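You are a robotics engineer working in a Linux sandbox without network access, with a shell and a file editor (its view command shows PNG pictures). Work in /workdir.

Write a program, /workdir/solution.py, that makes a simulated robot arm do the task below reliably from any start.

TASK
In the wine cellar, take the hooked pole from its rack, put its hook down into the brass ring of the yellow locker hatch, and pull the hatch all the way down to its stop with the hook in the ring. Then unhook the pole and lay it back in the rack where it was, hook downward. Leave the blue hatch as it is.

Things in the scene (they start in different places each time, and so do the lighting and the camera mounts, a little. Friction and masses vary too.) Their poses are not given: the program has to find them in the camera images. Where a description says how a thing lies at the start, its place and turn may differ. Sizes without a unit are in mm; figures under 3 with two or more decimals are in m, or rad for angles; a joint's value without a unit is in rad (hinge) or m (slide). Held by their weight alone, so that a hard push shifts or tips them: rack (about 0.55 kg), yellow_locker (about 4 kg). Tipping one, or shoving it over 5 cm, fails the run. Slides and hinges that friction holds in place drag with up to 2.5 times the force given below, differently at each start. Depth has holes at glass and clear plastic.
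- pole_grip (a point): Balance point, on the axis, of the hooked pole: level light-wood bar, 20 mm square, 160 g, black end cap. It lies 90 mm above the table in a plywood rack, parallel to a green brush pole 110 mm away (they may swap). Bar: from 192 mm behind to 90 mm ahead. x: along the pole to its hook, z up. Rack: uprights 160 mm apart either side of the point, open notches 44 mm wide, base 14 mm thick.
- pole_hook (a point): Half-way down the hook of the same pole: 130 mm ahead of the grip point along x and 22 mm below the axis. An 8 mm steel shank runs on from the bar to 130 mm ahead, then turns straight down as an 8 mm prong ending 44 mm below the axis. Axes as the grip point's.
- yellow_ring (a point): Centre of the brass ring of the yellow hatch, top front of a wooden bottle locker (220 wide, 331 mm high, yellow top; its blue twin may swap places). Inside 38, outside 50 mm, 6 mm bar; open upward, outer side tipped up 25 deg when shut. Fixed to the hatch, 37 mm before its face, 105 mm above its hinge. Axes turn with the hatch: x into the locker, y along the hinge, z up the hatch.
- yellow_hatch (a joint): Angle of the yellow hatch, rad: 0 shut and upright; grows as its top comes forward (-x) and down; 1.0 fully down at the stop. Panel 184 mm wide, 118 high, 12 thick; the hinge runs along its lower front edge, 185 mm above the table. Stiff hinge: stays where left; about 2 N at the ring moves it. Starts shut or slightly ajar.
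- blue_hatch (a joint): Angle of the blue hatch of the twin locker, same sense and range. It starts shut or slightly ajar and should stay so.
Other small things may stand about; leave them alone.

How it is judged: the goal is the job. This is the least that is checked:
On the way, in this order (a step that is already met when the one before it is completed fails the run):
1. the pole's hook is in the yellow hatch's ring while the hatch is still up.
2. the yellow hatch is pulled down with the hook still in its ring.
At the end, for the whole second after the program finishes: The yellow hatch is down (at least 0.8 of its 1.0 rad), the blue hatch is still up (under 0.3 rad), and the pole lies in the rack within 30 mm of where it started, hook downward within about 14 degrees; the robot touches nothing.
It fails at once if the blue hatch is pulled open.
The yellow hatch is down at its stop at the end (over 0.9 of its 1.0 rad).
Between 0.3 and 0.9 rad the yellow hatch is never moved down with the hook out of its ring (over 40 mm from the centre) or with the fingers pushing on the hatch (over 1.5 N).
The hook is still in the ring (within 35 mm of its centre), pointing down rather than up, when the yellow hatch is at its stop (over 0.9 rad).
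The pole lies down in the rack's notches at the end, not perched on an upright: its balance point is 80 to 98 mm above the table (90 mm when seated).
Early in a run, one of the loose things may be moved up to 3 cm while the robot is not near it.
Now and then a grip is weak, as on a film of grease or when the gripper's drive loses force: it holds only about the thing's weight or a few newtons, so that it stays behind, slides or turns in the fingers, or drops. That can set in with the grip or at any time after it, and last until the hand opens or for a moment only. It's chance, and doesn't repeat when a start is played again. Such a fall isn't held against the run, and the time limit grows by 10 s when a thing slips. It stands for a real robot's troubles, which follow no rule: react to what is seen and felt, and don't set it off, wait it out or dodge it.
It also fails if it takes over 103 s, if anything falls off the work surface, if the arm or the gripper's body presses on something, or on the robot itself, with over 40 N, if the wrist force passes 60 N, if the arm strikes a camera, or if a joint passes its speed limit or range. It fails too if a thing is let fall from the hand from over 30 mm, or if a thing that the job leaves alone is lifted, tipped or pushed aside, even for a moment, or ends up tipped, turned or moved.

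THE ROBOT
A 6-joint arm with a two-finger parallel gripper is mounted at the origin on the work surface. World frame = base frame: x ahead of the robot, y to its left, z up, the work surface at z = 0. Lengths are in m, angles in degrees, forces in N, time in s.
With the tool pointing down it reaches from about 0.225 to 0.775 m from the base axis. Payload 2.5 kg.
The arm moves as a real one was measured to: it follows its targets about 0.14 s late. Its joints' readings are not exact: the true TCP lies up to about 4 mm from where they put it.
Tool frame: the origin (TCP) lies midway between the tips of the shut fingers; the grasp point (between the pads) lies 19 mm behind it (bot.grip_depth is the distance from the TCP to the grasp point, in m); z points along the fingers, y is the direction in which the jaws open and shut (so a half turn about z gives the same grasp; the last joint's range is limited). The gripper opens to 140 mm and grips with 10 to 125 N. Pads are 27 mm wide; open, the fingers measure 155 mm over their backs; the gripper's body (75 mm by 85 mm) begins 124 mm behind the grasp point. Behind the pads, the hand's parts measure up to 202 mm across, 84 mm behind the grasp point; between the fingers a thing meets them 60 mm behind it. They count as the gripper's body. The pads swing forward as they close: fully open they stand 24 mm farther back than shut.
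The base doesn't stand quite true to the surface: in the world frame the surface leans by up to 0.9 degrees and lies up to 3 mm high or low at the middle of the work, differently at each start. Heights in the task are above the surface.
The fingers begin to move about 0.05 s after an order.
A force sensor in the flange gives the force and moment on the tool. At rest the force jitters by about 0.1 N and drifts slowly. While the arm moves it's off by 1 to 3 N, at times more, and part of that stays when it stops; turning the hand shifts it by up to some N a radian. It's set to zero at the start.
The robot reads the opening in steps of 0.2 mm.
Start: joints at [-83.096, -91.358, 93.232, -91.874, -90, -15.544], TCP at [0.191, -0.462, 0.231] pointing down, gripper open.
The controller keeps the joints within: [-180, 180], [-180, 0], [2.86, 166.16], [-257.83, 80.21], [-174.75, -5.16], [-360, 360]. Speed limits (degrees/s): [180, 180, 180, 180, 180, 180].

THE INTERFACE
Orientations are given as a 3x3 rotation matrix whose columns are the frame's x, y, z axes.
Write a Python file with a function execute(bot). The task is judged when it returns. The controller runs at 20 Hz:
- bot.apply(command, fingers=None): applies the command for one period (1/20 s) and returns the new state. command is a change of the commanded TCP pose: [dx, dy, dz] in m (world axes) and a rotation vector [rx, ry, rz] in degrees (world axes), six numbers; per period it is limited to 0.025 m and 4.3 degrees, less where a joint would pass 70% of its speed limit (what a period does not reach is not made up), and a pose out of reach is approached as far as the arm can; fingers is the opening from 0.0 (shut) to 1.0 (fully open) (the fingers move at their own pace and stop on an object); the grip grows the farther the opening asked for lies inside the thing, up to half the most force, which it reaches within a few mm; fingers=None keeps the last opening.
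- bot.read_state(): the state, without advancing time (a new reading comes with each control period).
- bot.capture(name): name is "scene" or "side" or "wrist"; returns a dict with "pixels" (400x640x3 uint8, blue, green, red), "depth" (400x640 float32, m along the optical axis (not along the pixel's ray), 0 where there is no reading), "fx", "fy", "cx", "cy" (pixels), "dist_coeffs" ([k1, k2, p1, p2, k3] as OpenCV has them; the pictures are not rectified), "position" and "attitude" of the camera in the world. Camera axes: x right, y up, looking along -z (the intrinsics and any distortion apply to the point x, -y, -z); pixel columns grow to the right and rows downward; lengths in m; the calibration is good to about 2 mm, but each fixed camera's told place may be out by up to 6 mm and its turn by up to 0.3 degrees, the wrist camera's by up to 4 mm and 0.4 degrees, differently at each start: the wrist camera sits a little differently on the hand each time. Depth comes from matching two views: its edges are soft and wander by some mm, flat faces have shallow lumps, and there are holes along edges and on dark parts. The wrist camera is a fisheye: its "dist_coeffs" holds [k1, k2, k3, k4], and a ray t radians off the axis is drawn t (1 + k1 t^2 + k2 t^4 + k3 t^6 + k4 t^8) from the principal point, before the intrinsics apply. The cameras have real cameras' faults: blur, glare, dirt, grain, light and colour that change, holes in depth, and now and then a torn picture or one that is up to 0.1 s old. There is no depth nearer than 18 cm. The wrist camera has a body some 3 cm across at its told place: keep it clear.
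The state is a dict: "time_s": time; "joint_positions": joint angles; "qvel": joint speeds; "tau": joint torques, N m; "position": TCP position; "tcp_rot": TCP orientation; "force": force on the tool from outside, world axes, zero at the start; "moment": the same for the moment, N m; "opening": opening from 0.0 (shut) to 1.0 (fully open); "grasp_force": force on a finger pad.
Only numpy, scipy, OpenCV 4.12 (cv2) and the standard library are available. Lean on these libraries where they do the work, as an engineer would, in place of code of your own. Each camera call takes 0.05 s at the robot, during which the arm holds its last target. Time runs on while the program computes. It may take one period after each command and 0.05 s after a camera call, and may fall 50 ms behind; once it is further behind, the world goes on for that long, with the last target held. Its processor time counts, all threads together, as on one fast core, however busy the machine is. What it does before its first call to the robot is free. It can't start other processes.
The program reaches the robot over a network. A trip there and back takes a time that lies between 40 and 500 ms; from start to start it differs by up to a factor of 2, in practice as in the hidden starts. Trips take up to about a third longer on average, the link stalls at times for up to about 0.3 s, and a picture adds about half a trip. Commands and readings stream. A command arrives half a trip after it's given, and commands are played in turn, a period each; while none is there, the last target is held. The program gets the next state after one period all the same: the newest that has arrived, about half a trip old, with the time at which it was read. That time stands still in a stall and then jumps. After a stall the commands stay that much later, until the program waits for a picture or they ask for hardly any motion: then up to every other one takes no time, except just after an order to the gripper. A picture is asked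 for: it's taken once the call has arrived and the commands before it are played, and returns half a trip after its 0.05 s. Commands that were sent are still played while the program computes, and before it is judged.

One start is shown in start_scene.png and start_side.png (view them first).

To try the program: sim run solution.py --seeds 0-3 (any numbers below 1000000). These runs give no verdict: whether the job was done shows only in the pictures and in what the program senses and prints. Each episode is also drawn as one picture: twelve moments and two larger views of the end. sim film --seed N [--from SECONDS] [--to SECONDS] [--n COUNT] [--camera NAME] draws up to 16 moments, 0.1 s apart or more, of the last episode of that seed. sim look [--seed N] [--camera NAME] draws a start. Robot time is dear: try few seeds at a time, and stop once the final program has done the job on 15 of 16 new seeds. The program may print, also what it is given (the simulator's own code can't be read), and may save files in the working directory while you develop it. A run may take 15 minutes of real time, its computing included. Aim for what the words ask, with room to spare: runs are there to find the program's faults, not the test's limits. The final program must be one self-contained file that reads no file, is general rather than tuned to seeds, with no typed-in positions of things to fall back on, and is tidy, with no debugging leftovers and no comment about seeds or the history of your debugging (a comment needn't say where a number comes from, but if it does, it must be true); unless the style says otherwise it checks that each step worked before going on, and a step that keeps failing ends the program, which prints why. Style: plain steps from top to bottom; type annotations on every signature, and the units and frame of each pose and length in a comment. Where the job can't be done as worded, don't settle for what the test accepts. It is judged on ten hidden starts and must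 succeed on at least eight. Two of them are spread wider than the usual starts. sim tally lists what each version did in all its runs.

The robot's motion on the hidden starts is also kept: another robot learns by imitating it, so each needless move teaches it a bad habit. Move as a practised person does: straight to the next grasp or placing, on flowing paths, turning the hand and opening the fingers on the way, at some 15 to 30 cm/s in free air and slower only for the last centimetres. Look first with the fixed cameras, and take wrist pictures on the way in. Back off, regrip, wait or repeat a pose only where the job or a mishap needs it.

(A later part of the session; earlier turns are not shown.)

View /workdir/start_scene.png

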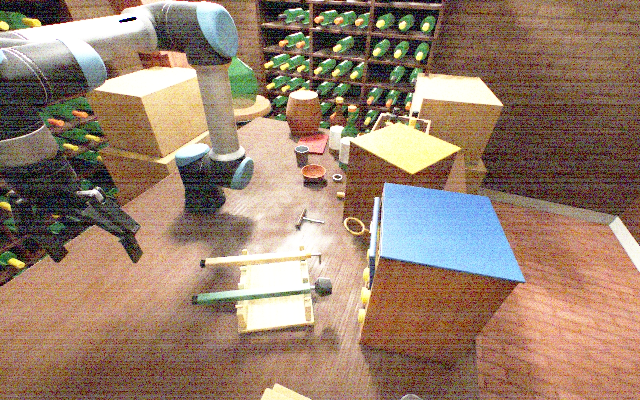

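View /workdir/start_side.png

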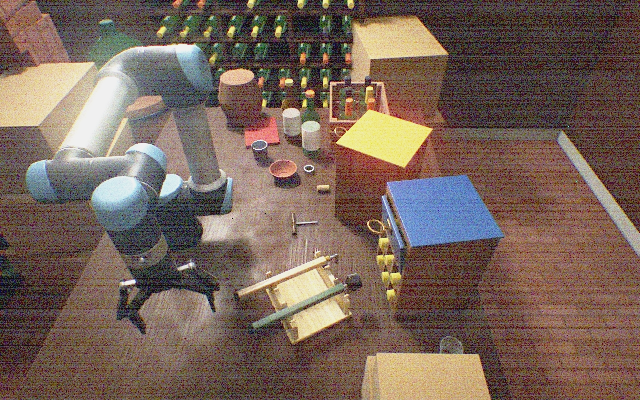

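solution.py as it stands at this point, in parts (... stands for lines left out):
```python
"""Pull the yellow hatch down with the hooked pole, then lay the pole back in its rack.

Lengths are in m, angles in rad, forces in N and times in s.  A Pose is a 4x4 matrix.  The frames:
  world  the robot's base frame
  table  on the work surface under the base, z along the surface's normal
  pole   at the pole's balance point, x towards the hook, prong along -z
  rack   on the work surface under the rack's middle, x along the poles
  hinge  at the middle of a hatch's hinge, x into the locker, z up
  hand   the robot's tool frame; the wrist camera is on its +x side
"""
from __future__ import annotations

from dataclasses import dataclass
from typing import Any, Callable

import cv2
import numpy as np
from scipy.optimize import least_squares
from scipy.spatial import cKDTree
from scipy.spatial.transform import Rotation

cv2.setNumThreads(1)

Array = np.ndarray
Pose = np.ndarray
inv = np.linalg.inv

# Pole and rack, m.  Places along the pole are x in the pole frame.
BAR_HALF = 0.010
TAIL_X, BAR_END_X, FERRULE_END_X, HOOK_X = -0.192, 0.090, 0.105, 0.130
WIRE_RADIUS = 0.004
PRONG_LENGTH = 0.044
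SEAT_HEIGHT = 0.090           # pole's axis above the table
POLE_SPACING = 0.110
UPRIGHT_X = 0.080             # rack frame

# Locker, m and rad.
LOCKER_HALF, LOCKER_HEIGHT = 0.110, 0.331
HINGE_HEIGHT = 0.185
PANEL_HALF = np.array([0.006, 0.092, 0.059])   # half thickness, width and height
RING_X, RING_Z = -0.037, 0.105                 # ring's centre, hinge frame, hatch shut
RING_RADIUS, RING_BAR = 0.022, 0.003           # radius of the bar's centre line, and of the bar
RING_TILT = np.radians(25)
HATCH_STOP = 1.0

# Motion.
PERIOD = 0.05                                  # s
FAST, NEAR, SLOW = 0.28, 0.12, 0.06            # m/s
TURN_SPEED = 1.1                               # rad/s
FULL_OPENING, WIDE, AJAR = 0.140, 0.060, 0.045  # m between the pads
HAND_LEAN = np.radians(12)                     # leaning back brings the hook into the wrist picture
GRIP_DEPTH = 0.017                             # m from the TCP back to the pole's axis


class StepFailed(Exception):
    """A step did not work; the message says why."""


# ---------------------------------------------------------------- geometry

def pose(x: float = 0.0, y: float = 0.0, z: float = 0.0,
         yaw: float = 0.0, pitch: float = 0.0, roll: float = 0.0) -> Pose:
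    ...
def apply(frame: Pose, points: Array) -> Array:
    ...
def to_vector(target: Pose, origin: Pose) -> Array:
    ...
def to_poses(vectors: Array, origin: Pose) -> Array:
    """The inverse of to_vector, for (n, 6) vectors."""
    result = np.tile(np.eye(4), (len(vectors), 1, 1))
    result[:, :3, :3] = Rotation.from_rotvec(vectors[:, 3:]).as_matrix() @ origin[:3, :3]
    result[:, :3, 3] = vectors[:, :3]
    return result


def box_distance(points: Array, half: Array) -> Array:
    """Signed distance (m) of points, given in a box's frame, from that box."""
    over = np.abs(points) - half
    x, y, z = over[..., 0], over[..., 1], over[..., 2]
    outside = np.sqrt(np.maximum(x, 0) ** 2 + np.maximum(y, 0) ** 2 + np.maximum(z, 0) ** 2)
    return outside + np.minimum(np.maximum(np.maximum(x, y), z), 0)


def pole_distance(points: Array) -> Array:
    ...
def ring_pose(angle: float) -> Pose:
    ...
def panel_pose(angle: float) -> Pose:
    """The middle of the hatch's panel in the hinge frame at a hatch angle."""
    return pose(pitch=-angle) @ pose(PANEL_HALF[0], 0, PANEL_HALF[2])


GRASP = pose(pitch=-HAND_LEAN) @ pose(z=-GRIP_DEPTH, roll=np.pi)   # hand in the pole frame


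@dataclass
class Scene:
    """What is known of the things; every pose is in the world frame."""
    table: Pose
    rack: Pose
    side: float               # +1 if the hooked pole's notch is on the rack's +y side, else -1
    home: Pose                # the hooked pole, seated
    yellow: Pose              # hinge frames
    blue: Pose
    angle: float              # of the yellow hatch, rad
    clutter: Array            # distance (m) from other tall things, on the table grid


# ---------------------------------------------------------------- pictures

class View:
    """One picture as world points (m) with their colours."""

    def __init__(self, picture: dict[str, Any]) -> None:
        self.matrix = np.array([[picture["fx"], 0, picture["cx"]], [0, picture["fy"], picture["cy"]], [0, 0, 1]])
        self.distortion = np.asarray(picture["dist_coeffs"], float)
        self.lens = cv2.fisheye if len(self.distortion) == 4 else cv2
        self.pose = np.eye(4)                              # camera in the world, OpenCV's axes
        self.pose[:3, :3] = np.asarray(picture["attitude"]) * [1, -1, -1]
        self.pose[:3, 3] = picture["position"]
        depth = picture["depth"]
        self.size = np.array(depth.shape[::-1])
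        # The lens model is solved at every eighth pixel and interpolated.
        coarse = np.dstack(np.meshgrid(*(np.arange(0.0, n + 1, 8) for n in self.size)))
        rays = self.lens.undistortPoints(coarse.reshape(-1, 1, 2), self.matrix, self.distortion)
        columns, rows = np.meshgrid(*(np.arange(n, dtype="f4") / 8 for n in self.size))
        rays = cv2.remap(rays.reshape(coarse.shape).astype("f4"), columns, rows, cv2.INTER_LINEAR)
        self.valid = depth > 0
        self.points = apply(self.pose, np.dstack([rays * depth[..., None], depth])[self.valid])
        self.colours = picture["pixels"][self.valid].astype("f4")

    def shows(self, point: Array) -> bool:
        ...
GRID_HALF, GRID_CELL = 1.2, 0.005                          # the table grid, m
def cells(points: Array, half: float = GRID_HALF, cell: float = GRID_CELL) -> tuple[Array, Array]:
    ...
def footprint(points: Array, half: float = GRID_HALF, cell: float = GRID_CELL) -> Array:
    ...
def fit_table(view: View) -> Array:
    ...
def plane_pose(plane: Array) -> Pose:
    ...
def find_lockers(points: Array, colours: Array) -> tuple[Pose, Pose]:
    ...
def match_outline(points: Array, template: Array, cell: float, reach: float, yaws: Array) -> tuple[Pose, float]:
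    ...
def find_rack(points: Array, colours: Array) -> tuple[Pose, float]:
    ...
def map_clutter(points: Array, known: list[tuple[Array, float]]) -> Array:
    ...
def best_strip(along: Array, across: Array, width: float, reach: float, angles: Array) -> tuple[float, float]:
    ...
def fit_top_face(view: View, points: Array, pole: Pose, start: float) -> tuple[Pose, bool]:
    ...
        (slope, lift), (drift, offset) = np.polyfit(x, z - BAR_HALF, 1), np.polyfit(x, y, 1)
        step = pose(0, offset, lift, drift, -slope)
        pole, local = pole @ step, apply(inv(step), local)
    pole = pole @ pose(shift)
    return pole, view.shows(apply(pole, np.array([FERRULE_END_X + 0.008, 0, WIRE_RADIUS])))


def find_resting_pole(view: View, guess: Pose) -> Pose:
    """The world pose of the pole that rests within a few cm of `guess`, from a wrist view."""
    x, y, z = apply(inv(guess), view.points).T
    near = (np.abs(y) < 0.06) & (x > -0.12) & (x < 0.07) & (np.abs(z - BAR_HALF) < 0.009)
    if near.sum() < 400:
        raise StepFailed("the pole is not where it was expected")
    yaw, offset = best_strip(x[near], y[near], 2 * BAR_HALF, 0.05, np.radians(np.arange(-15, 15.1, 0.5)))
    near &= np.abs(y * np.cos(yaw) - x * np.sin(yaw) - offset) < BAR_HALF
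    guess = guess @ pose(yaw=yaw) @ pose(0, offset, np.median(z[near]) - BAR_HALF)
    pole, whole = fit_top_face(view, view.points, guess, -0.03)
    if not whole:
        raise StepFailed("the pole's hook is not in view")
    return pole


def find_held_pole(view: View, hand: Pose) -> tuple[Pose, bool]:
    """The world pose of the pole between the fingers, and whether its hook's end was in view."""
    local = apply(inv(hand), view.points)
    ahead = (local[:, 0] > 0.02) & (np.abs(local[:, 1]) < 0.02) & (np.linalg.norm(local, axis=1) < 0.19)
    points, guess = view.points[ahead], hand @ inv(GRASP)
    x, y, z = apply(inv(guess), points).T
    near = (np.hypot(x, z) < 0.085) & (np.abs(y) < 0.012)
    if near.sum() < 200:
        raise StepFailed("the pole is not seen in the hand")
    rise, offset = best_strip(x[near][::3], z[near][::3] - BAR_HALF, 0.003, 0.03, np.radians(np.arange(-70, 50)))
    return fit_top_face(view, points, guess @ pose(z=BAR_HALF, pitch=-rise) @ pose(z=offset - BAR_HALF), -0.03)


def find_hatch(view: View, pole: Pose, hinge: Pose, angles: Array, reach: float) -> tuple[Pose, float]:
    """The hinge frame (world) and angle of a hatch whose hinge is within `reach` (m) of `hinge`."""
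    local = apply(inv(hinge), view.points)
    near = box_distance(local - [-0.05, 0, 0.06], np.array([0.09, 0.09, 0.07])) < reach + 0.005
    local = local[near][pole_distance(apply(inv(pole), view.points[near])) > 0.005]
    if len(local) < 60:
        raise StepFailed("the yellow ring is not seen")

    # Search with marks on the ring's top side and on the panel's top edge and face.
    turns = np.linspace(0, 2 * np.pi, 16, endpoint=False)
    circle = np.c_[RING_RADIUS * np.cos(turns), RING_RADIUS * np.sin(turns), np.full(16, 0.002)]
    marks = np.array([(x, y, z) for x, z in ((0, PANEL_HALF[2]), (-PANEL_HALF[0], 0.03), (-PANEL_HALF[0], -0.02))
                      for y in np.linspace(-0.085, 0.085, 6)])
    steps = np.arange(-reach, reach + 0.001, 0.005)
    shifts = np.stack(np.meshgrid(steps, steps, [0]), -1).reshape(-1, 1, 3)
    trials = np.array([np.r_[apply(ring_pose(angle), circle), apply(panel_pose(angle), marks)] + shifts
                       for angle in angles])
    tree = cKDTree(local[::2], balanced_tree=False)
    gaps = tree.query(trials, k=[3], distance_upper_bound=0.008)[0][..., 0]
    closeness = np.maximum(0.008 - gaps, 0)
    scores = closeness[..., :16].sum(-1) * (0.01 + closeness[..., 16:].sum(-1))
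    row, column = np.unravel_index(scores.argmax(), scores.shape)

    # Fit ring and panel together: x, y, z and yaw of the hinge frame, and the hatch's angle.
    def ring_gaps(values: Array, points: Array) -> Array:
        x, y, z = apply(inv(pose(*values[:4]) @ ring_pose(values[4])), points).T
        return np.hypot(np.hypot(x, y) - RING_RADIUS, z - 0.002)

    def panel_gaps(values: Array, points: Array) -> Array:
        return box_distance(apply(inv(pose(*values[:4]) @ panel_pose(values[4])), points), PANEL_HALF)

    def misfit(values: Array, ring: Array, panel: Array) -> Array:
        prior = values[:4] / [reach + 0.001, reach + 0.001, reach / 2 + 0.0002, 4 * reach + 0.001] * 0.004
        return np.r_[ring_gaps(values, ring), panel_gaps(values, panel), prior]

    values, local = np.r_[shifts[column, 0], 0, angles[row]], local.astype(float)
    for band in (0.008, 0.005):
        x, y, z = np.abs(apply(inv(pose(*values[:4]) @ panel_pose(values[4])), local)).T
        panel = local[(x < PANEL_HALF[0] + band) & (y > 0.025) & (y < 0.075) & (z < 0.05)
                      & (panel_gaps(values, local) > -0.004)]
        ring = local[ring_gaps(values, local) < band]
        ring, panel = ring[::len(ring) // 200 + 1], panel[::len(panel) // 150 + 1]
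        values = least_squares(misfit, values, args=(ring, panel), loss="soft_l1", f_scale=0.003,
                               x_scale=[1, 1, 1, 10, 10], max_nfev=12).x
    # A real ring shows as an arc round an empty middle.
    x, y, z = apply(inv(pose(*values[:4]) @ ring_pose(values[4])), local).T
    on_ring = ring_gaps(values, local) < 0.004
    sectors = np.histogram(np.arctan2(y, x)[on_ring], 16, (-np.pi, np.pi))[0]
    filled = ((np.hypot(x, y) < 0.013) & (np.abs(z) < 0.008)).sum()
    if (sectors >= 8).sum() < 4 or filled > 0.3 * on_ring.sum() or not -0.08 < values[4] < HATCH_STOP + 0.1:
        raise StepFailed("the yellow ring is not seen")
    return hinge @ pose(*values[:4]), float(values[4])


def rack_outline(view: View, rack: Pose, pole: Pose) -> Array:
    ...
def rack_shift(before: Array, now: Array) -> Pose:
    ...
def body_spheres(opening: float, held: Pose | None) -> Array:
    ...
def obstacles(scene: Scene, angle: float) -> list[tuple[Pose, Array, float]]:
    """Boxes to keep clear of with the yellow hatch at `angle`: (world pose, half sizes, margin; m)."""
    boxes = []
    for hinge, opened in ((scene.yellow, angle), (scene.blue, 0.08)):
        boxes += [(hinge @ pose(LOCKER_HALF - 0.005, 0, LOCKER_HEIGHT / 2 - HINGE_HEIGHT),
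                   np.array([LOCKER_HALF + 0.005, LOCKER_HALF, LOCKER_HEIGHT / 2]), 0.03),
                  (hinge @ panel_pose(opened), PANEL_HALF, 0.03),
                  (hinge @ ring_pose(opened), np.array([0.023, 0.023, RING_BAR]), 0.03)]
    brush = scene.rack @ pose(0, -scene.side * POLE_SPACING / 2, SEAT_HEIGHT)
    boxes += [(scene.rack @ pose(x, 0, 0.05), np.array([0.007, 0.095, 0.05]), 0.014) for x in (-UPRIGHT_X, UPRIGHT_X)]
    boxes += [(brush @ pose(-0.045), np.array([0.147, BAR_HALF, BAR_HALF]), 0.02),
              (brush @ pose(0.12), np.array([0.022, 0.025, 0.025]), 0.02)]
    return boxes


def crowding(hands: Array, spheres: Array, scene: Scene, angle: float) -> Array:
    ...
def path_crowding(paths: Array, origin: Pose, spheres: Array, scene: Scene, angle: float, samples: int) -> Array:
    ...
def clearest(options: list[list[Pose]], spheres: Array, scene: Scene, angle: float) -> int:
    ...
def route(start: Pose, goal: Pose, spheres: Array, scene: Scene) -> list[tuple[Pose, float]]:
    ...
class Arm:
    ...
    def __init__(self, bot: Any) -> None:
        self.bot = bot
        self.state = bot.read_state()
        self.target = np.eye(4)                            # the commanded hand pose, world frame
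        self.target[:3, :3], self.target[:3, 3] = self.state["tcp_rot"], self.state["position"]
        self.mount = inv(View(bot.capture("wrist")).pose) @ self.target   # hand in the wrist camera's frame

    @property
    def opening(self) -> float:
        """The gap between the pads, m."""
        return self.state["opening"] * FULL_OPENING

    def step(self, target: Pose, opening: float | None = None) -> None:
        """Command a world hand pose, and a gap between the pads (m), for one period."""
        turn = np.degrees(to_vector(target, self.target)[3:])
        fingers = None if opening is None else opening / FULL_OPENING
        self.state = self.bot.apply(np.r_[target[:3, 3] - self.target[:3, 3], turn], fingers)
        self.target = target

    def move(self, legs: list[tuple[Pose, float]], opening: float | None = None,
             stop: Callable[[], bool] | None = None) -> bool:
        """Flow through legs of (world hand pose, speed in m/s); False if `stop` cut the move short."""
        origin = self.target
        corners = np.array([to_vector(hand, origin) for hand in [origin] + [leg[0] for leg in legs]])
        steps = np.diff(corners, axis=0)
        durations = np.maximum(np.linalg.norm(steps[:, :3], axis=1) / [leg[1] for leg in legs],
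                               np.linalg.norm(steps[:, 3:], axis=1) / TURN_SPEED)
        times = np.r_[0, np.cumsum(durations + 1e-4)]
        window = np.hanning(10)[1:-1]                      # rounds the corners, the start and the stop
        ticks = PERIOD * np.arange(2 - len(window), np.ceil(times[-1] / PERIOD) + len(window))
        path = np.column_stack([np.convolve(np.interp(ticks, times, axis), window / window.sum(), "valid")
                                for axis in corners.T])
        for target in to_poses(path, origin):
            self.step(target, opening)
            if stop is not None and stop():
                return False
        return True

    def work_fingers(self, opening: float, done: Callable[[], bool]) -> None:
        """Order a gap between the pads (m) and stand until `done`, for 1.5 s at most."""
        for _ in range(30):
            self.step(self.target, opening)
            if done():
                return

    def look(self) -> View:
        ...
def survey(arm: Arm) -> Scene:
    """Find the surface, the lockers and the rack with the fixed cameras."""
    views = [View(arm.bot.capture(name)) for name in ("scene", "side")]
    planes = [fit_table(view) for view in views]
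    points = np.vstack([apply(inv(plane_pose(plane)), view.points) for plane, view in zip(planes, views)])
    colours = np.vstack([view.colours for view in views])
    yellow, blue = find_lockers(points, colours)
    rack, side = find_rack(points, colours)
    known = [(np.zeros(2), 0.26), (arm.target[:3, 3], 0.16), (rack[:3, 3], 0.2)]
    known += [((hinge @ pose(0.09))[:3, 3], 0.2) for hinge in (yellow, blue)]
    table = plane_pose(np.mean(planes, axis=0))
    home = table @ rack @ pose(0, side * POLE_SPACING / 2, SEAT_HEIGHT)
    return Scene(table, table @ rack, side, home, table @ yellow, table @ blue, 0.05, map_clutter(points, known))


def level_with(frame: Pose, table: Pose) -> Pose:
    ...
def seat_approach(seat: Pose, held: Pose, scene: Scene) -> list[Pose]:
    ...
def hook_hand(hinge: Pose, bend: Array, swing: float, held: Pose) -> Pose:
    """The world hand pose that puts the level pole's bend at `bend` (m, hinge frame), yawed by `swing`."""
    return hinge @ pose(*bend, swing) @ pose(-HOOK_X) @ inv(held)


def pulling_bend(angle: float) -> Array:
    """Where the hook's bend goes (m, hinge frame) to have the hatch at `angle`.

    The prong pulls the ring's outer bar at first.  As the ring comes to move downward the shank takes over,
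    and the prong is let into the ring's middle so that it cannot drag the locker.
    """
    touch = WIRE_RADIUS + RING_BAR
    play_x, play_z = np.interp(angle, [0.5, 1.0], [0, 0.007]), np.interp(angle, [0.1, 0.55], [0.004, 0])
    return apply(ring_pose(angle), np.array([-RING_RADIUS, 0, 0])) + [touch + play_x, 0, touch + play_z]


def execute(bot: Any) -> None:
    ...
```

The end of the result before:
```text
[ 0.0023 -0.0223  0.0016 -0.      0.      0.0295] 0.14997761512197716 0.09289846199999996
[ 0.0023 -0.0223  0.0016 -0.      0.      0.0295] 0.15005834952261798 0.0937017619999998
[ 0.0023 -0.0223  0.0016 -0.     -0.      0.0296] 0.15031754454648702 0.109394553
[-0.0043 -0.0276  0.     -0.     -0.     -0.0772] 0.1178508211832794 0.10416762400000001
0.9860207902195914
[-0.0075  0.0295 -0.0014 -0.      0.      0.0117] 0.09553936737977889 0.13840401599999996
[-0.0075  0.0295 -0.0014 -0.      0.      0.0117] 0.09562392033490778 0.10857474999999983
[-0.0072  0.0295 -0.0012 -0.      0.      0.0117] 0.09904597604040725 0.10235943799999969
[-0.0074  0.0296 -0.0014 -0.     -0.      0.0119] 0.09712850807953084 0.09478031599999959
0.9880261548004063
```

```bash
cd /workdir; python3 - <<'E'
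s=open('core.py').read()
def rep(a,b):
    global s
    assert s.count(a)==1,(a,s.count(a))
    s=s.replace(a,b)
def between(a,b,new):
    global s
    i=s.index(a);j=s.index(b,i);s=s[:i]+new+s[j:]
rep("from typing import Any, Callable\n","from itertools import product\nfrom typing import Any, Callable, TypeVar\n")
rep("inv = np.linalg.inv\n","Found = TypeVar(\"Found\")\ninv = np.linalg.inv\n")
rep("HATCH_STOP = 1.0\n","HATCH_STOP, HATCH_DOWN = 1.0, 0.96             # the stop, and the least measured angle taken for it\nHATCH_AJAR = 0.08                              # assumed until a hatch has been measured\n")
rep("(scene.blue, 0.08)","(scene.blue, HATCH_AJAR)")
rep("pole's axis\n\n\nclass","pole's axis\nBUMP = 25.0                                    # N at the wrist that no step should need\nROUNDS = 9                                     # times the pole is handled before giving up\n\n\nclass")
rep("  pole   at the pole's balance point, x towards the hook, prong along -z\n","  pole   at the pole's balance point, x towards the hook, z out of the bar's upper face\n         (the prong is along -z, unless a fall has rolled the pole over)\n")
between("    home: Pose  ","\n\n# ------",'''    yellow: Pose              # hinge frames
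    blue: Pose
    clutter: Array            # distance (m) from other tall things, on the table grid
    background: Array         # table-frame points (m) of what stood on the table at the start
    pole: Pose                # where the pole was last seen lying
    angle: float = HATCH_AJAR  # of the yellow hatch, rad
    outline: Array | None = None   # the rack as the wrist camera first saw it, see rack_outline
    held: Pose | None = None  # the pole in the hand frame, while it is held
    firm: bool = False        # whether it is held hook down, at its balance point, and has not slipped

    @property
    def home(self) -> Pose:
        """The pole, seated in its notches."""
        return self.rack @ pose(0, self.side * POLE_SPACING / 2, SEAT_HEIGHT)
''')
rep('''def box_distance(''','''def pose_gap(first: Pose, second: Pose) -> tuple[float, float]:
    """The distance (m) and the angle (rad) between two poses."""
    vector = to_vector(first, second)
    return float(np.linalg.norm(vector[:3] - second[:3, 3])), float(np.linalg.norm(vector[3:]))


def box_distance(''')
rep("        self.valid = depth > 0\n","        valid = depth > 0\n");s=s.replace("self.valid","valid")
between("def find_resting_pole","def find_held_pole",'''def find_resting_pole(view: View, guess: Pose, table: Pose) -> tuple[Pose, bool]:
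    """The world pose of the pole that rests within a few cm of `guess`, and whether its hook's end was in view."""
    local = apply(inv(guess), view.points)
    near = box_distance(local - [-0.025, 0, BAR_HALF], np.array([0.095, 0.06, 0.016])) < 0
    x, y, z = local[near][apply(inv(table), view.points[near])[:, 2] > 0.011][::2].T
    if len(x) < 200:
        raise StepFailed("the pole is not where it was expected")
    yaw, offset = best_strip(x, y, 2 * BAR_HALF, 0.05, np.radians(np.arange(-15, 15.1, 0.5)))
    on_bar = np.abs(y * np.cos(yaw) - x * np.sin(yaw) - offset) < BAR_HALF
    rise, lift = best_strip(x[on_bar], z[on_bar] - BAR_HALF, 0.003, 0.016, np.radians(np.arange(-10, 10.1, 0.5)))
    return fit_top_face(view, view.points, guess @ pose(yaw=yaw, pitch=-rise) @ pose(0, offset, lift), -0.03)


''')
rep("def find_hatch(",'''def shank_seen(view: View, pole: Pose) -> bool:
    """Whether a thin shank sticks out at the +x end of a pole's world pose."""
    local = apply(inv(pole), view.points)
    return bool((box_distance(local - [0.121, 0, 0.003], np.array([0.008, 0.005, 0.004])) < 0).sum() > 20)


def prong_roll(view: View, pole: Pose) -> float:
    """How far (rad, about x) the prong is turned from the pole frame's -z, where the shank hides it."""
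    local = apply(inv(pole), view.points)
    local = local[(np.abs(local[:, 0] - HOOK_X) < 0.012) & (np.hypot(local[:, 1], local[:, 2]) < 0.05)]
    for roll in (np.pi / 2, -np.pi / 2, np.pi):
        _, y, z = apply(pose(roll=-roll), local).T
        if ((np.abs(y) < 0.008) & (z < -0.022)).sum() > 25:
            return roll
    return 0.0


def find_tail(views: list[View], pole: Pose) -> Pose:
    """A held pole's world pose, slid along its axis to where the fixed cameras see its tail end."""
    x, y, z = np.vstack([apply(inv(pole), view.points) for view in views]).T
    counts, edges = np.histogram(x[np.hypot(y, z) < 0.02], np.arange(-0.32, 0.0, 0.008))
    if (counts >= 5).sum() < 4:
        raise StepFailed("the pole's tail is not seen")
    end = edges[np.argmin(np.cumsum((counts >= 5) - 0.3)) + 1]
    return pole @ pose(end - TAIL_X)


def find_loose_pole(views: list[View], scene: Scene, heading: Array) -> Pose:
    """The rough world pose of a dropped pole: the longest wood-coloured line that nothing known explains.

    Its hook is taken to be at the end that lies towards the world direction `heading`.
    """
    points, colours = [], []
    for view in views:
        local = apply(inv(plane_pose(fit_table(view))), view.points)
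        blue, green, red = view.colours.T
        wood = (red > 1.12 * blue) & (red > 0.95 * green) & (green > blue) & (red > 50)
        points.append(local[wood & (local[:, 2] > 0.011) & (local[:, 2] < 0.34)
                            & (np.abs(np.hypot(local[:, 0], local[:, 1]) - 0.5) < 0.38)])
    local = np.vstack(points)
    local = local[np.isinf(cKDTree(scene.background).query(local, k=[3], distance_upper_bound=0.01)[0][:, 0])]
    points = apply(scene.table, local)
    swept = [(scene.yellow @ panel_pose(angle), PANEL_HALF, 0) for angle in np.arange(0, 1.11, 0.1)]
    for frame, half, _ in obstacles(scene, scene.angle)[1:] + swept:
        points = points[box_distance(apply(inv(frame), points), half) > 0.011]
    points = points[::len(points) // 3000 + 1].astype(float)
    if len(points) < 60:
        raise StepFailed("the dropped pole is not seen")

    best, best_score, random = points[:0], 0.0, np.random.default_rng(0)
    for first, second in points[random.integers(len(points), size=(500, 2))]:
        length = np.linalg.norm(second - first)
        if 0.08 < length < 0.3:
            along = ((points - first) * (second - first)).sum(1) / length
            near = (((points - first) ** 2).sum(1) - along ** 2 < 0.013 ** 2) & (np.abs(along - length / 2) < 0.25)
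            counts = np.histogram(along[near], 60, (-0.2, 0.4))[0]
            score = np.minimum(counts / 8, 1).sum() + near.sum() * 1e-4
            if score > best_score:
                best, best_score = points[near], score
    if best_score < 12:
        raise StepFailed("the dropped pole is not seen")
    line = cv2.fitLine(best.astype("f4"), cv2.DIST_HUBER, 0.005, 1e-3, 1e-3).ravel().astype(float)
    axis, centre = line[:3], line[3:]
    axis *= np.sign(axis[2] if abs(axis[2]) > 0.6 else axis @ heading)     # a steep pole hangs by its hook
    counts, edges = np.histogram(((best - centre) * axis).sum(1), 100, (-0.25, 0.25))
    covered = np.convolve(np.minimum(counts, 3), np.ones(57), "same")
    middle = edges[:-1][covered >= covered.max() - 1].mean()
    frame = pose(*centre, np.arctan2(axis[1], axis[0]), -np.arcsin(axis[2]))
    return frame @ pose(middle - (TAIL_X + FERRULE_END_X) / 2, 0, -0.007)


def find_hatch(''')
rep("points, colours = [], []\n    for view","points = []\n    for view")
between("    trials = np.array([np.r_[apply(ring","    tree = cKD",'''    turnings = list(product((-0.06, 0, 0.06) if reach > 0.02 else (0,), angles))
    trials = np.array([apply(pose(yaw=yaw), np.r_[apply(ring_pose(angle), circle), apply(panel_pose(angle), marks)])
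                       + shifts for yaw, angle in turnings])
''')
rep("np.r_[shifts[column, 0], 0, angles[row]]","np.r_[shifts[column, 0], turnings[row]]")
rep('''    boxes = []
    for hinge, opened''','''    boxes = [(scene.table @ pose(z=-0.05), np.array([1.2, 1.2, 0.05]), 0.02)]
    for hinge, opened''')
rep("    boxes += [(brush @ pose(-0.045)","    boxes += [(scene.rack, np.array([0.09, 0.1, 0.014]), 0.014),\n              (brush @ pose(-0.045)")
between("    def move(","        origin = self.target",'''    def settle(self, periods: int) -> None:
        """Let the lagging arm catch up with its target."""
        for _ in range(periods):
            self.step(self.target)

    def move(self, legs: list[tuple[Pose, float]], opening: float | None = None,
             watch: Callable[[], None] | None = None) -> None:
        """Flow through legs of (world hand pose, speed in m/s); back off and fail on a bump.

        `watch` is called every period, and ends the move by raising StepFailed.
        """
''')
between("        for target in to_poses(path, origin):","    def work_fingers",'''        targets, force = to_poses(path, origin), self.state["force"]
        for index, target in enumerate(targets):
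            self.step(target, opening)
            if np.linalg.norm(self.state["force"]) > BUMP + np.linalg.norm(force):
                for earlier in targets[:index][::-1][:16]:
                    self.step(earlier)
                raise StepFailed("the hand or the pole bumped into something")
            if watch is not None:
                watch()

    def check_grip(self) -> None:
        """Fail if the fingers have shut on nothing."""
        if not self.holding:
            raise StepFailed("the pole has slipped out of the fingers")

''')
rep('''    def step(self''','''    @property
    def holding(self) -> bool:
        """Whether the fingers are pressing on something about as thick as the pole."""
        return self.opening > 0.011 and self.gripping

    def step(self''')
rep("        self.mount =","        self.gripping = False                              # whether the fingers were last told to shut\n        self.mount =")
rep("        self.target = target\n","        self.target = target\n        self.gripping = self.gripping if opening is None else opening == 0\n")
s=s[:s.index("    def look(")]+'''    def look(self, measure: Callable[[View], Found]) -> Found:
        """What `measure` finds in a wrist picture; a second picture is taken if the first is no good."""
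        self.settle(4)
        try:
            return measure(self.picture("wrist"))
        except StepFailed:
            return measure(self.picture("wrist"))

    def picture(self, camera: str) -> View:
        """A picture from the named camera."""
        view = View(self.bot.capture(camera))
        self.state = self.bot.read_state()
        return view
'''
open('core.py','w').write(s)
E
cat > steps.py <<'E'


# ---------------------------------------------------------------- poses for the steps

def choose_grasp(pole: Pose, scene: Scene) -> Pose:
    """The hand in the pole frame: at the balance point, unless something is in the way there."""
    lying = inv(scene.table) @ pole
    depth = GRIP_DEPTH if lying[2, 3] > 0.035 else 0.002   # keeps the fingertips off the surface
    rise = np.arcsin(lying[2, 0])
    lean = np.clip(rise + HAND_LEAN, -0.5, 0.8) - rise     # the hand stays within reach of upright
    grasps = [pose(x, pitch=-lean) @ pose(z=-depth, roll=np.pi) for x in (0, -0.025, 0.025, -0.05, 0.05)]
    if in_rack(pole, scene):
        return grasps[0]
    options = [[pole @ grasp @ pose(z=-0.04), pole @ grasp] for grasp in grasps]
    return grasps[clearest(options, body_spheres(AJAR, None), scene, scene.angle)]


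def hand_above(hand: Pose, x: float, y: float, z: float) -> Pose:
    """A world hand pose shifted by x, y, z (m) along the axes that a pole in the usual grasp would have."""
    return hand @ inv(GRASP) @ pose(x, y, z) @ GRASP


def in_rack(pole: Pose, scene: Scene) -> bool:
    """Whether a pole's world pose lies level in its two notches."""
    local = inv(scene.home) @ pole
    ends = apply(local, np.array([[-UPRIGHT_X, 0, 0], [UPRIGHT_X, 0, 0]]))
    return bool(local[0, 0] > 0 and abs(local[0, 3]) < 0.04 and (np.abs(ends[:, 1:]) < [0.016, 0.005]).all())


def seat_approach(seat: Pose, prong: float, scene: Scene) -> list[Pose]:
    """World hand poses that bring the held pole from above the rack down to its world pose `seat`.

    The hand rolls aside if a hatch is in the way.  A pole whose prong is turned by `prong` (rad) is rolled
    past its corner, so that it drops onto its next face when let go.
    """
    if prong == 0:
        rolls = np.radians([0, 10, -10, 18, -18, 26, -26])
    else:
        rolls = [np.radians(-52) * (scene.side if prong == np.pi else np.sign(prong))]
    options = []
    for roll, (x, y) in product(rolls, ((0, 0), (0, -0.03), (0, 0.03), (-0.02, 0))):
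        rise = BAR_HALF * (np.cos(roll) + abs(np.sin(roll)) - 1)
        aside = 0.004 * np.sign(roll) if prong else 0
        options.append([seat @ pose(x * share, y * share + aside, z + rise, roll=roll) @ inv(scene.held)
                        for share, z in ((1, 0.065), (0, 0.03), (0, 0))])
    return options[clearest(options, body_spheres(AJAR, None), scene, scene.angle)]


def hook_hand(bend: Array, swing: float, scene: Scene) -> Pose:
    """The world hand pose that puts the level pole's bend at `bend` (m, hinge frame), yawed by `swing`."""
    return scene.yellow @ pose(*bend, swing) @ pose(-HOOK_X) @ inv(scene.held)


def pulling_bend(angle: float) -> Array:
    """Where the hook's bend goes (m, hinge frame) to have the hatch at `angle`.

    The prong pulls the ring's outer bar at first.  As the ring comes to move downward the shank takes over,
    and the prong is let into the ring's middle so that it cannot drag the locker.
    """
    touch = WIRE_RADIUS + RING_BAR
    play_x, play_z = np.interp(angle, [0.5, 1.0], [0, 0.007]), np.interp(angle, [0.1, 0.55], [0.004, 0])
    return apply(ring_pose(angle), np.array([-RING_RADIUS, 0, 0])) + [touch + play_x, 0, touch + play_z]


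def passage_x(angle: float) -> float:
    """Where the prong passes freely through the ring and past the panel's edge (m, hinge frame)."""
    return float(ring_pose(angle)[0, 3] - np.interp(angle, [0.3, 1.0], [0.001, 0.0045]))


# ---------------------------------------------------------------- the steps

def survey(arm: Arm) -> Scene:
    """Find the surface, the lockers and the rack with the fixed cameras."""
    views = [arm.picture(camera) for camera in ("scene", "side")]
    planes = [fit_table(view) for view in views]
    points = np.vstack([apply(inv(plane_pose(plane)), view.points) for plane, view in zip(planes, views)])
    colours = np.vstack([view.colours for view in views])
    standing = (points[:, 2] > 0.008) & (points[:, 2] < 0.45)
    points, colours = points[standing], colours[standing]
    yellow, blue = find_lockers(points, colours)
    rack, side = find_rack(points, colours)
    known = [(np.zeros(2), 0.26), (arm.target[:3, 3], 0.16), (rack[:3, 3], 0.2)]
    known += [((hinge @ pose(0.09))[:3, 3], 0.2) for hinge in (yellow, blue)]
    background = points[box_distance(apply(inv(rack), points), np.array([0.23, 0.13, 0.13])) > 0]
    table = plane_pose(np.mean(planes, axis=0))
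    pole = table @ rack @ pose(0, side * POLE_SPACING / 2, SEAT_HEIGHT)
    return Scene(table, table @ rack, side, table @ yellow, table @ blue, map_clutter(points, known), background, pole)


def note_rack(view: View, scene: Scene) -> None:
    """Take the rack's place, and the height of all else, from the first close view of the seated pole."""
    local = inv(scene.table) @ scene.pole
    lift = pose(z=local[2, 3] - SEAT_HEIGHT)
    scene.pole = scene.table @ pose(*local[:3, 3], np.arctan2(local[1, 0], local[0, 0]))
    scene.table, scene.yellow, scene.blue = lift @ scene.table, lift @ scene.yellow, lift @ scene.blue
    scene.rack = scene.pole @ pose(0, -scene.side * POLE_SPACING / 2, -SEAT_HEIGHT)
    scene.outline = rack_outline(view, scene.rack, scene.pole)


def take_pole(arm: Arm, scene: Scene) -> None:
    """Go over the pole, measure it with the wrist camera, and grip it."""
    spheres = body_spheres(WIDE, None)
    hand = scene.pole @ choose_grasp(scene.pole, scene)
    options = [[hand_above(hand, x, y, 0.11), hand_above(hand, 0, 0, 0.03)]
               for x, y in ((0, 0), (0, -0.03), (0, 0.03), (-0.02, -0.05), (-0.02, 0.05))]
    arm.move(route(arm.target, options[clearest(options, spheres, scene, scene.angle)][0], spheres, scene), WIDE)

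    view, pole, whole = arm.look(lambda view: (view, *find_resting_pole(view, scene.pole, scene.table)))
    if not whole:
        scene.pole = pole @ pose(0.03)
        raise StepFailed("the pole's hook is not in view")
    scene.pole = pole
    if scene.outline is None:
        note_rack(view, scene)
    elif not in_rack(pole, scene) and not shank_seen(view, pole):
        scene.pole = pole @ pose(TAIL_X + FERRULE_END_X, yaw=np.pi)
        raise StepFailed("the pole lies the other way round")

    grasp = choose_grasp(scene.pole, scene)
    hand = scene.pole @ grasp
    arm.move([(hand_above(hand, 0, 0, 0.03), FAST), (hand, NEAR)], AJAR)
    arm.settle(1)
    arm.work_fingers(0, lambda: arm.state["grasp_force"] > 30 or not arm.holding)
    scene.held = inv(grasp)
    scene.firm = in_rack(scene.pole, scene) and prong_roll(view, scene.pole) == 0
    arm.check_grip()


def lift_off(arm: Arm, scene: Scene) -> list[tuple[Pose, float]]:
    """Legs that raise a pole just gripped from what it lies on, or leans in."""
    pole = arm.target @ scene.held
    shift = pose(z=0.03) if in_rack(pole, scene) else pose(0.008, 0, 0.06)
    return [(pole @ shift @ inv(scene.held), NEAR)]


def carry(arm: Arm, scene: Scene, legs: list[tuple[Pose, float]], goal: Pose,
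          watch: Callable[[], None] | None = None) -> None:
    """Carry the pole through `legs` and on by a clear way to the world hand pose `goal`."""
    start = legs[-1][0] if legs else arm.target
    arm.move(legs + route(start, goal, body_spheres(2 * BAR_HALF, scene.held), scene), watch=watch or arm.check_grip)


def measure_hold(arm: Arm, scene: Scene, view: View) -> Pose:
    """Update how the pole sits in the hand, noting any slip; returns its world pose in the wrist view."""
    arm.check_grip()
    hand = view.pose @ arm.mount
    pole, whole = find_held_pole(view, hand)
    if not whole:
        pole = find_tail([arm.picture(camera) for camera in ("scene", "side")], pole)
    slide, turn = pose_gap(inv(hand) @ pole, scene.held)
    print('HOLD', round(arm.state['time_s'], 1), whole, to_vector(GRASP @ inv(hand) @ pole, np.eye(4)).round(4), round(slide, 4), round(turn, 3))
    if slide > 0.008 or turn > 0.07:
        print(f"the pole has moved in the fingers by {slide * 1000:.0f} mm and {np.degrees(turn):.0f} degrees")
        scene.firm = False
    scene.held = inv(hand) @ pole
    return pole


def go_to_ring(arm: Arm, scene: Scene, legs: list[tuple[Pose, float]]) -> float:
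    """Carry the hook to above and beside the ring, and measure both; returns the pole's yaw for the pull."""
    swings = np.radians([0, 6, -6, 12, -12, 18, -18, 24, -24, 30, -30])   # keeps the tail off the robot's base
    options = [[hook_hand(pulling_bend(angle), swing, scene) for angle in (0.5, HATCH_STOP)] for swing in swings]
    swing = swings[clearest(options, body_spheres(2 * BAR_HALF, scene.held)[:-4], scene, 0.0)]
    carry(arm, scene, legs, hook_hand(ring_pose(HATCH_AJAR)[:3, 3] + [0, -0.065, 0.1], swing, scene))
    angles, reach = (np.arange(0, 1.05, 0.05), 0.005) if scene.hooked else (np.array([0.03, 0.13]), 0.045)
    before = scene.yellow
    scene.yellow, scene.angle = arm.look(
        lambda view: find_hatch(view, measure_hold(arm, scene, view), scene.yellow, angles, reach))
    print('HATCH', to_vector(inv(before) @ scene.yellow, np.eye(4)).round(4), round(scene.angle, 3), 'swing', swing)
    return swing


def pull_hatch(arm: Arm, scene: Scene, swing: float) -> None:
    """Lower the hook into the ring and follow the ring's arc down to the stop."""
    entry = np.array([passage_x(scene.angle), 0, pulling_bend(scene.angle)[2]])
    legs = [(entry + [0, 0, 0.06], FAST), (entry + [0, 0, 0.003], NEAR)]
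    legs += [(pulling_bend(angle), 0.09) for angle in np.arange(scene.angle, 0.93, 0.05)]
    scene.hooked = True
    for press in (0.003, 0.007):                           # m past the stop; the pole gives in the fingers
        legs += [(pulling_bend(HATCH_STOP) - [0, 0, press], 0.03)]
        arm.move([(hook_hand(bend, swing, scene), speed) for bend, speed in legs], watch=arm.check_grip)
        _, scene.angle = arm.look(lambda view: find_hatch(
            view, measure_hold(arm, scene, view), scene.yellow, np.arange(0, 1.05, 0.04), 0))
        print('ANGLE', round(scene.angle, 3), (arm.state['moment'] @ arm.state['tcp_rot']).round(2))
        if not (scene.firm and 0.88 < scene.angle < HATCH_DOWN):
            return
        legs = []


def unhook(arm: Arm, scene: Scene) -> list[tuple[Pose, float]]:
    """Legs that draw the prong out of the ring along its own length."""
    pole = arm.target @ scene.held
    bend = (inv(scene.yellow) @ pole @ pose(HOOK_X))[:3, 3]
    ease = np.clip(passage_x(scene.angle) - bend[0], -0.008, 0.008) if scene.firm else 0.005
    shifts = ((ease, 0.008, SLOW), (ease, 0.035, NEAR), (ease - 0.003, 0.056, NEAR), (-0.02, 0.08, FAST))
    return [(pole @ pose(x, 0, z) @ inv(scene.held), speed) for x, z, speed in shifts]


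def return_to_rack(arm: Arm, scene: Scene, legs: list[tuple[Pose, float]]) -> float:
    """Carry the pole to above its notches and measure it and the rack; returns its prong's roll (rad)."""
    carry(arm, scene, legs, seat_approach(scene.home, 0, scene)[0])

    def measure(view: View) -> float:
        pole = measure_hold(arm, scene, view)
        shift = rack_shift(scene.outline, rack_outline(view, scene.rack, pole))
        print('RACK', to_vector(shift, np.eye(4)).round(4))
        scene.rack = scene.rack @ shift
        return prong_roll(view, pole)

    return arm.look(measure)


def lay_pole(arm: Arm, scene: Scene, prong: float) -> bool:
    """Set the pole into its notches, let go and back off; returns whether it lies there hook downward."""
    gap = 0.002 if scene.firm else 0.004                   # m; the arm is too stiff to press it home
    above, near, seat = seat_approach(scene.home @ pose(0.002, 0, gap), prong, scene)
    turning = [(above, FAST)] if pose_gap(above, arm.target)[1] > 0.1 else []
    arm.move(turning + [(near, NEAR), (seat, SLOW)], watch=arm.check_grip)
    arm.settle(2)
    arm.work_fingers(AJAR, lambda: arm.opening > 0.028)
    scene.held, scene.pole = None, scene.home
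    arm.move([(seat @ pose(z=-0.03), NEAR), (above @ pose(z=-0.01), FAST)])
    if prong != 0:
        return False
    view, scene.pole, whole = arm.look(lambda view: (view, *find_resting_pole(view, scene.home, scene.table)))
    print('END', whole, to_vector(inv(scene.home) @ scene.pole, np.eye(4)).round(4), prong_roll(view, scene.pole))
    in_place = abs((inv(scene.home) @ scene.pole)[0, 3]) < 0.015
    return whole and in_place and in_rack(scene.pole, scene) and prong_roll(view, scene.pole) == 0


def search_for_pole(arm: Arm, scene: Scene) -> None:
    """Draw the empty hand back and find where the pole has come to lie."""
    heading = (scene.pole if scene.held is None else arm.target @ scene.held)[:3, 0]
    scene.held = None
    arm.move([(hand_above(arm.target, -0.01, 0, 0.08), FAST)], WIDE)
    views = [arm.picture(camera) for camera in ("wrist", "scene", "side")]
    scene.pole = find_loose_pole(views, scene, heading)
    print('LOOSE', to_vector(scene.pole, np.eye(4)).round(3))


def execute(bot: Any) -> None:
    """Do the job, handling the pole anew after each mishap."""
    arm = Arm(bot)
    try:
        scene = survey(arm)
    except StepFailed:
        scene = survey(arm)
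    for _ in range(ROUNDS):
        try:
            legs = []
            if scene.held is None:
                take_pole(arm, scene)
                legs = lift_off(arm, scene)
            if scene.firm and scene.angle < HATCH_DOWN:
                swing, legs = go_to_ring(arm, scene, legs), []
                if scene.firm and scene.angle < HATCH_DOWN:
                    try:
                        pull_hatch(arm, scene, swing)
                    except StepFailed as trouble:
                        arm.check_grip()
                        print(trouble)
                        scene.firm = False
                    legs = unhook(arm, scene)
            prong = return_to_rack(arm, scene, legs)
            if lay_pole(arm, scene, prong) and scene.angle >= HATCH_DOWN:
                print("done")
                return
        except StepFailed as trouble:
            print(round(arm.state['time_s'], 1), trouble)
            if not arm.holding and (scene.held is not None or 'expected' in str(trouble)):
                search_for_pole(arm, scene)
    print("giving up")
E
sed -i 's|^    outline: Array . None = None .*|    hooked: bool = False      # whether its ring has been hooked, so that it may stand at any angle\n&|' core.py
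cat core.py steps.py > solution.py
cat > replay.py <<'E'
# feeds recorded pictures to the program with an ideal arm, to catch coding errors
import sys,pickle,time,numpy as np
from scipy.spatial.transform import Rotation as R
import solution
d=pickle.load(open(sys.argv[1],'rb'))
class B:
    grip_depth=.0188
    def __init__(s):
        s.st=dict(d['s0']);s.p={n:[p for t,p,*_ in d['pics'] if n in t] for n in('scene','side','wrist')};s.t=time.process_time()
        if 'wrist' not in d['pics'][0][0]: s.p['wrist'].insert(0,pickle.load(open('data/g0.pkl','rb'))['wrist'][0])
    def read_state(s): return s.st
    def apply(s,c,f=None):
        dt=time.process_time()-s.t
        if dt>.05: print('   compute',round(dt,2))
        s.st=dict(s.st);s.st['time_s']+=.05;s.st['position']=s.st['position']+c[:3];s.st['tcp_rot']=R.from_rotvec(c[3:],degrees=True).as_matrix()@s.st['tcp_rot']
        assert np.linalg.norm(c[:3])<.025 and np.linalg.norm(c[3:])<4.3
        if f is not None: s.st['opening']=max(f,.125);s.st['grasp_force']=60*(f==0)
        s.t=time.process_time();return s.st
    def capture(s,n): return s.p[n].pop(0)
solution.execute(B())
E
python3 replay.py data/a_11.pkl
```

```text
   compute 1.61
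   compute 0.9
   compute 0.08
HOLD 4.4 True [ 0.0002 -0.0007 -0.0014 -0.     -0.006   0.0033] 0.0016 0.007
HATCH [-0.0073  0.0296 -0.0009  0.      0.      0.0107] 0.097 swing 0.0
   compute 1.0
HOLD 7.6 True [ 0.001  -0.0008 -0.0013  0.     -0.0076  0.0017] 0.0008 0.002
ANGLE 0.988 [0.   0.01 0.01]
   compute 0.22
HOLD 9.7 True [ 0.0002 -0.0007 -0.0014  0.     -0.0064 -0.0011] 0.0008 0.003
RACK [-0.002  0.     0.     0.     0.     0.   ]
   compute 0.17
END True [ 0.0035 -0.0005 -0.0018 -0.0001 -0.0101 -0.0253] 0.0
done
```

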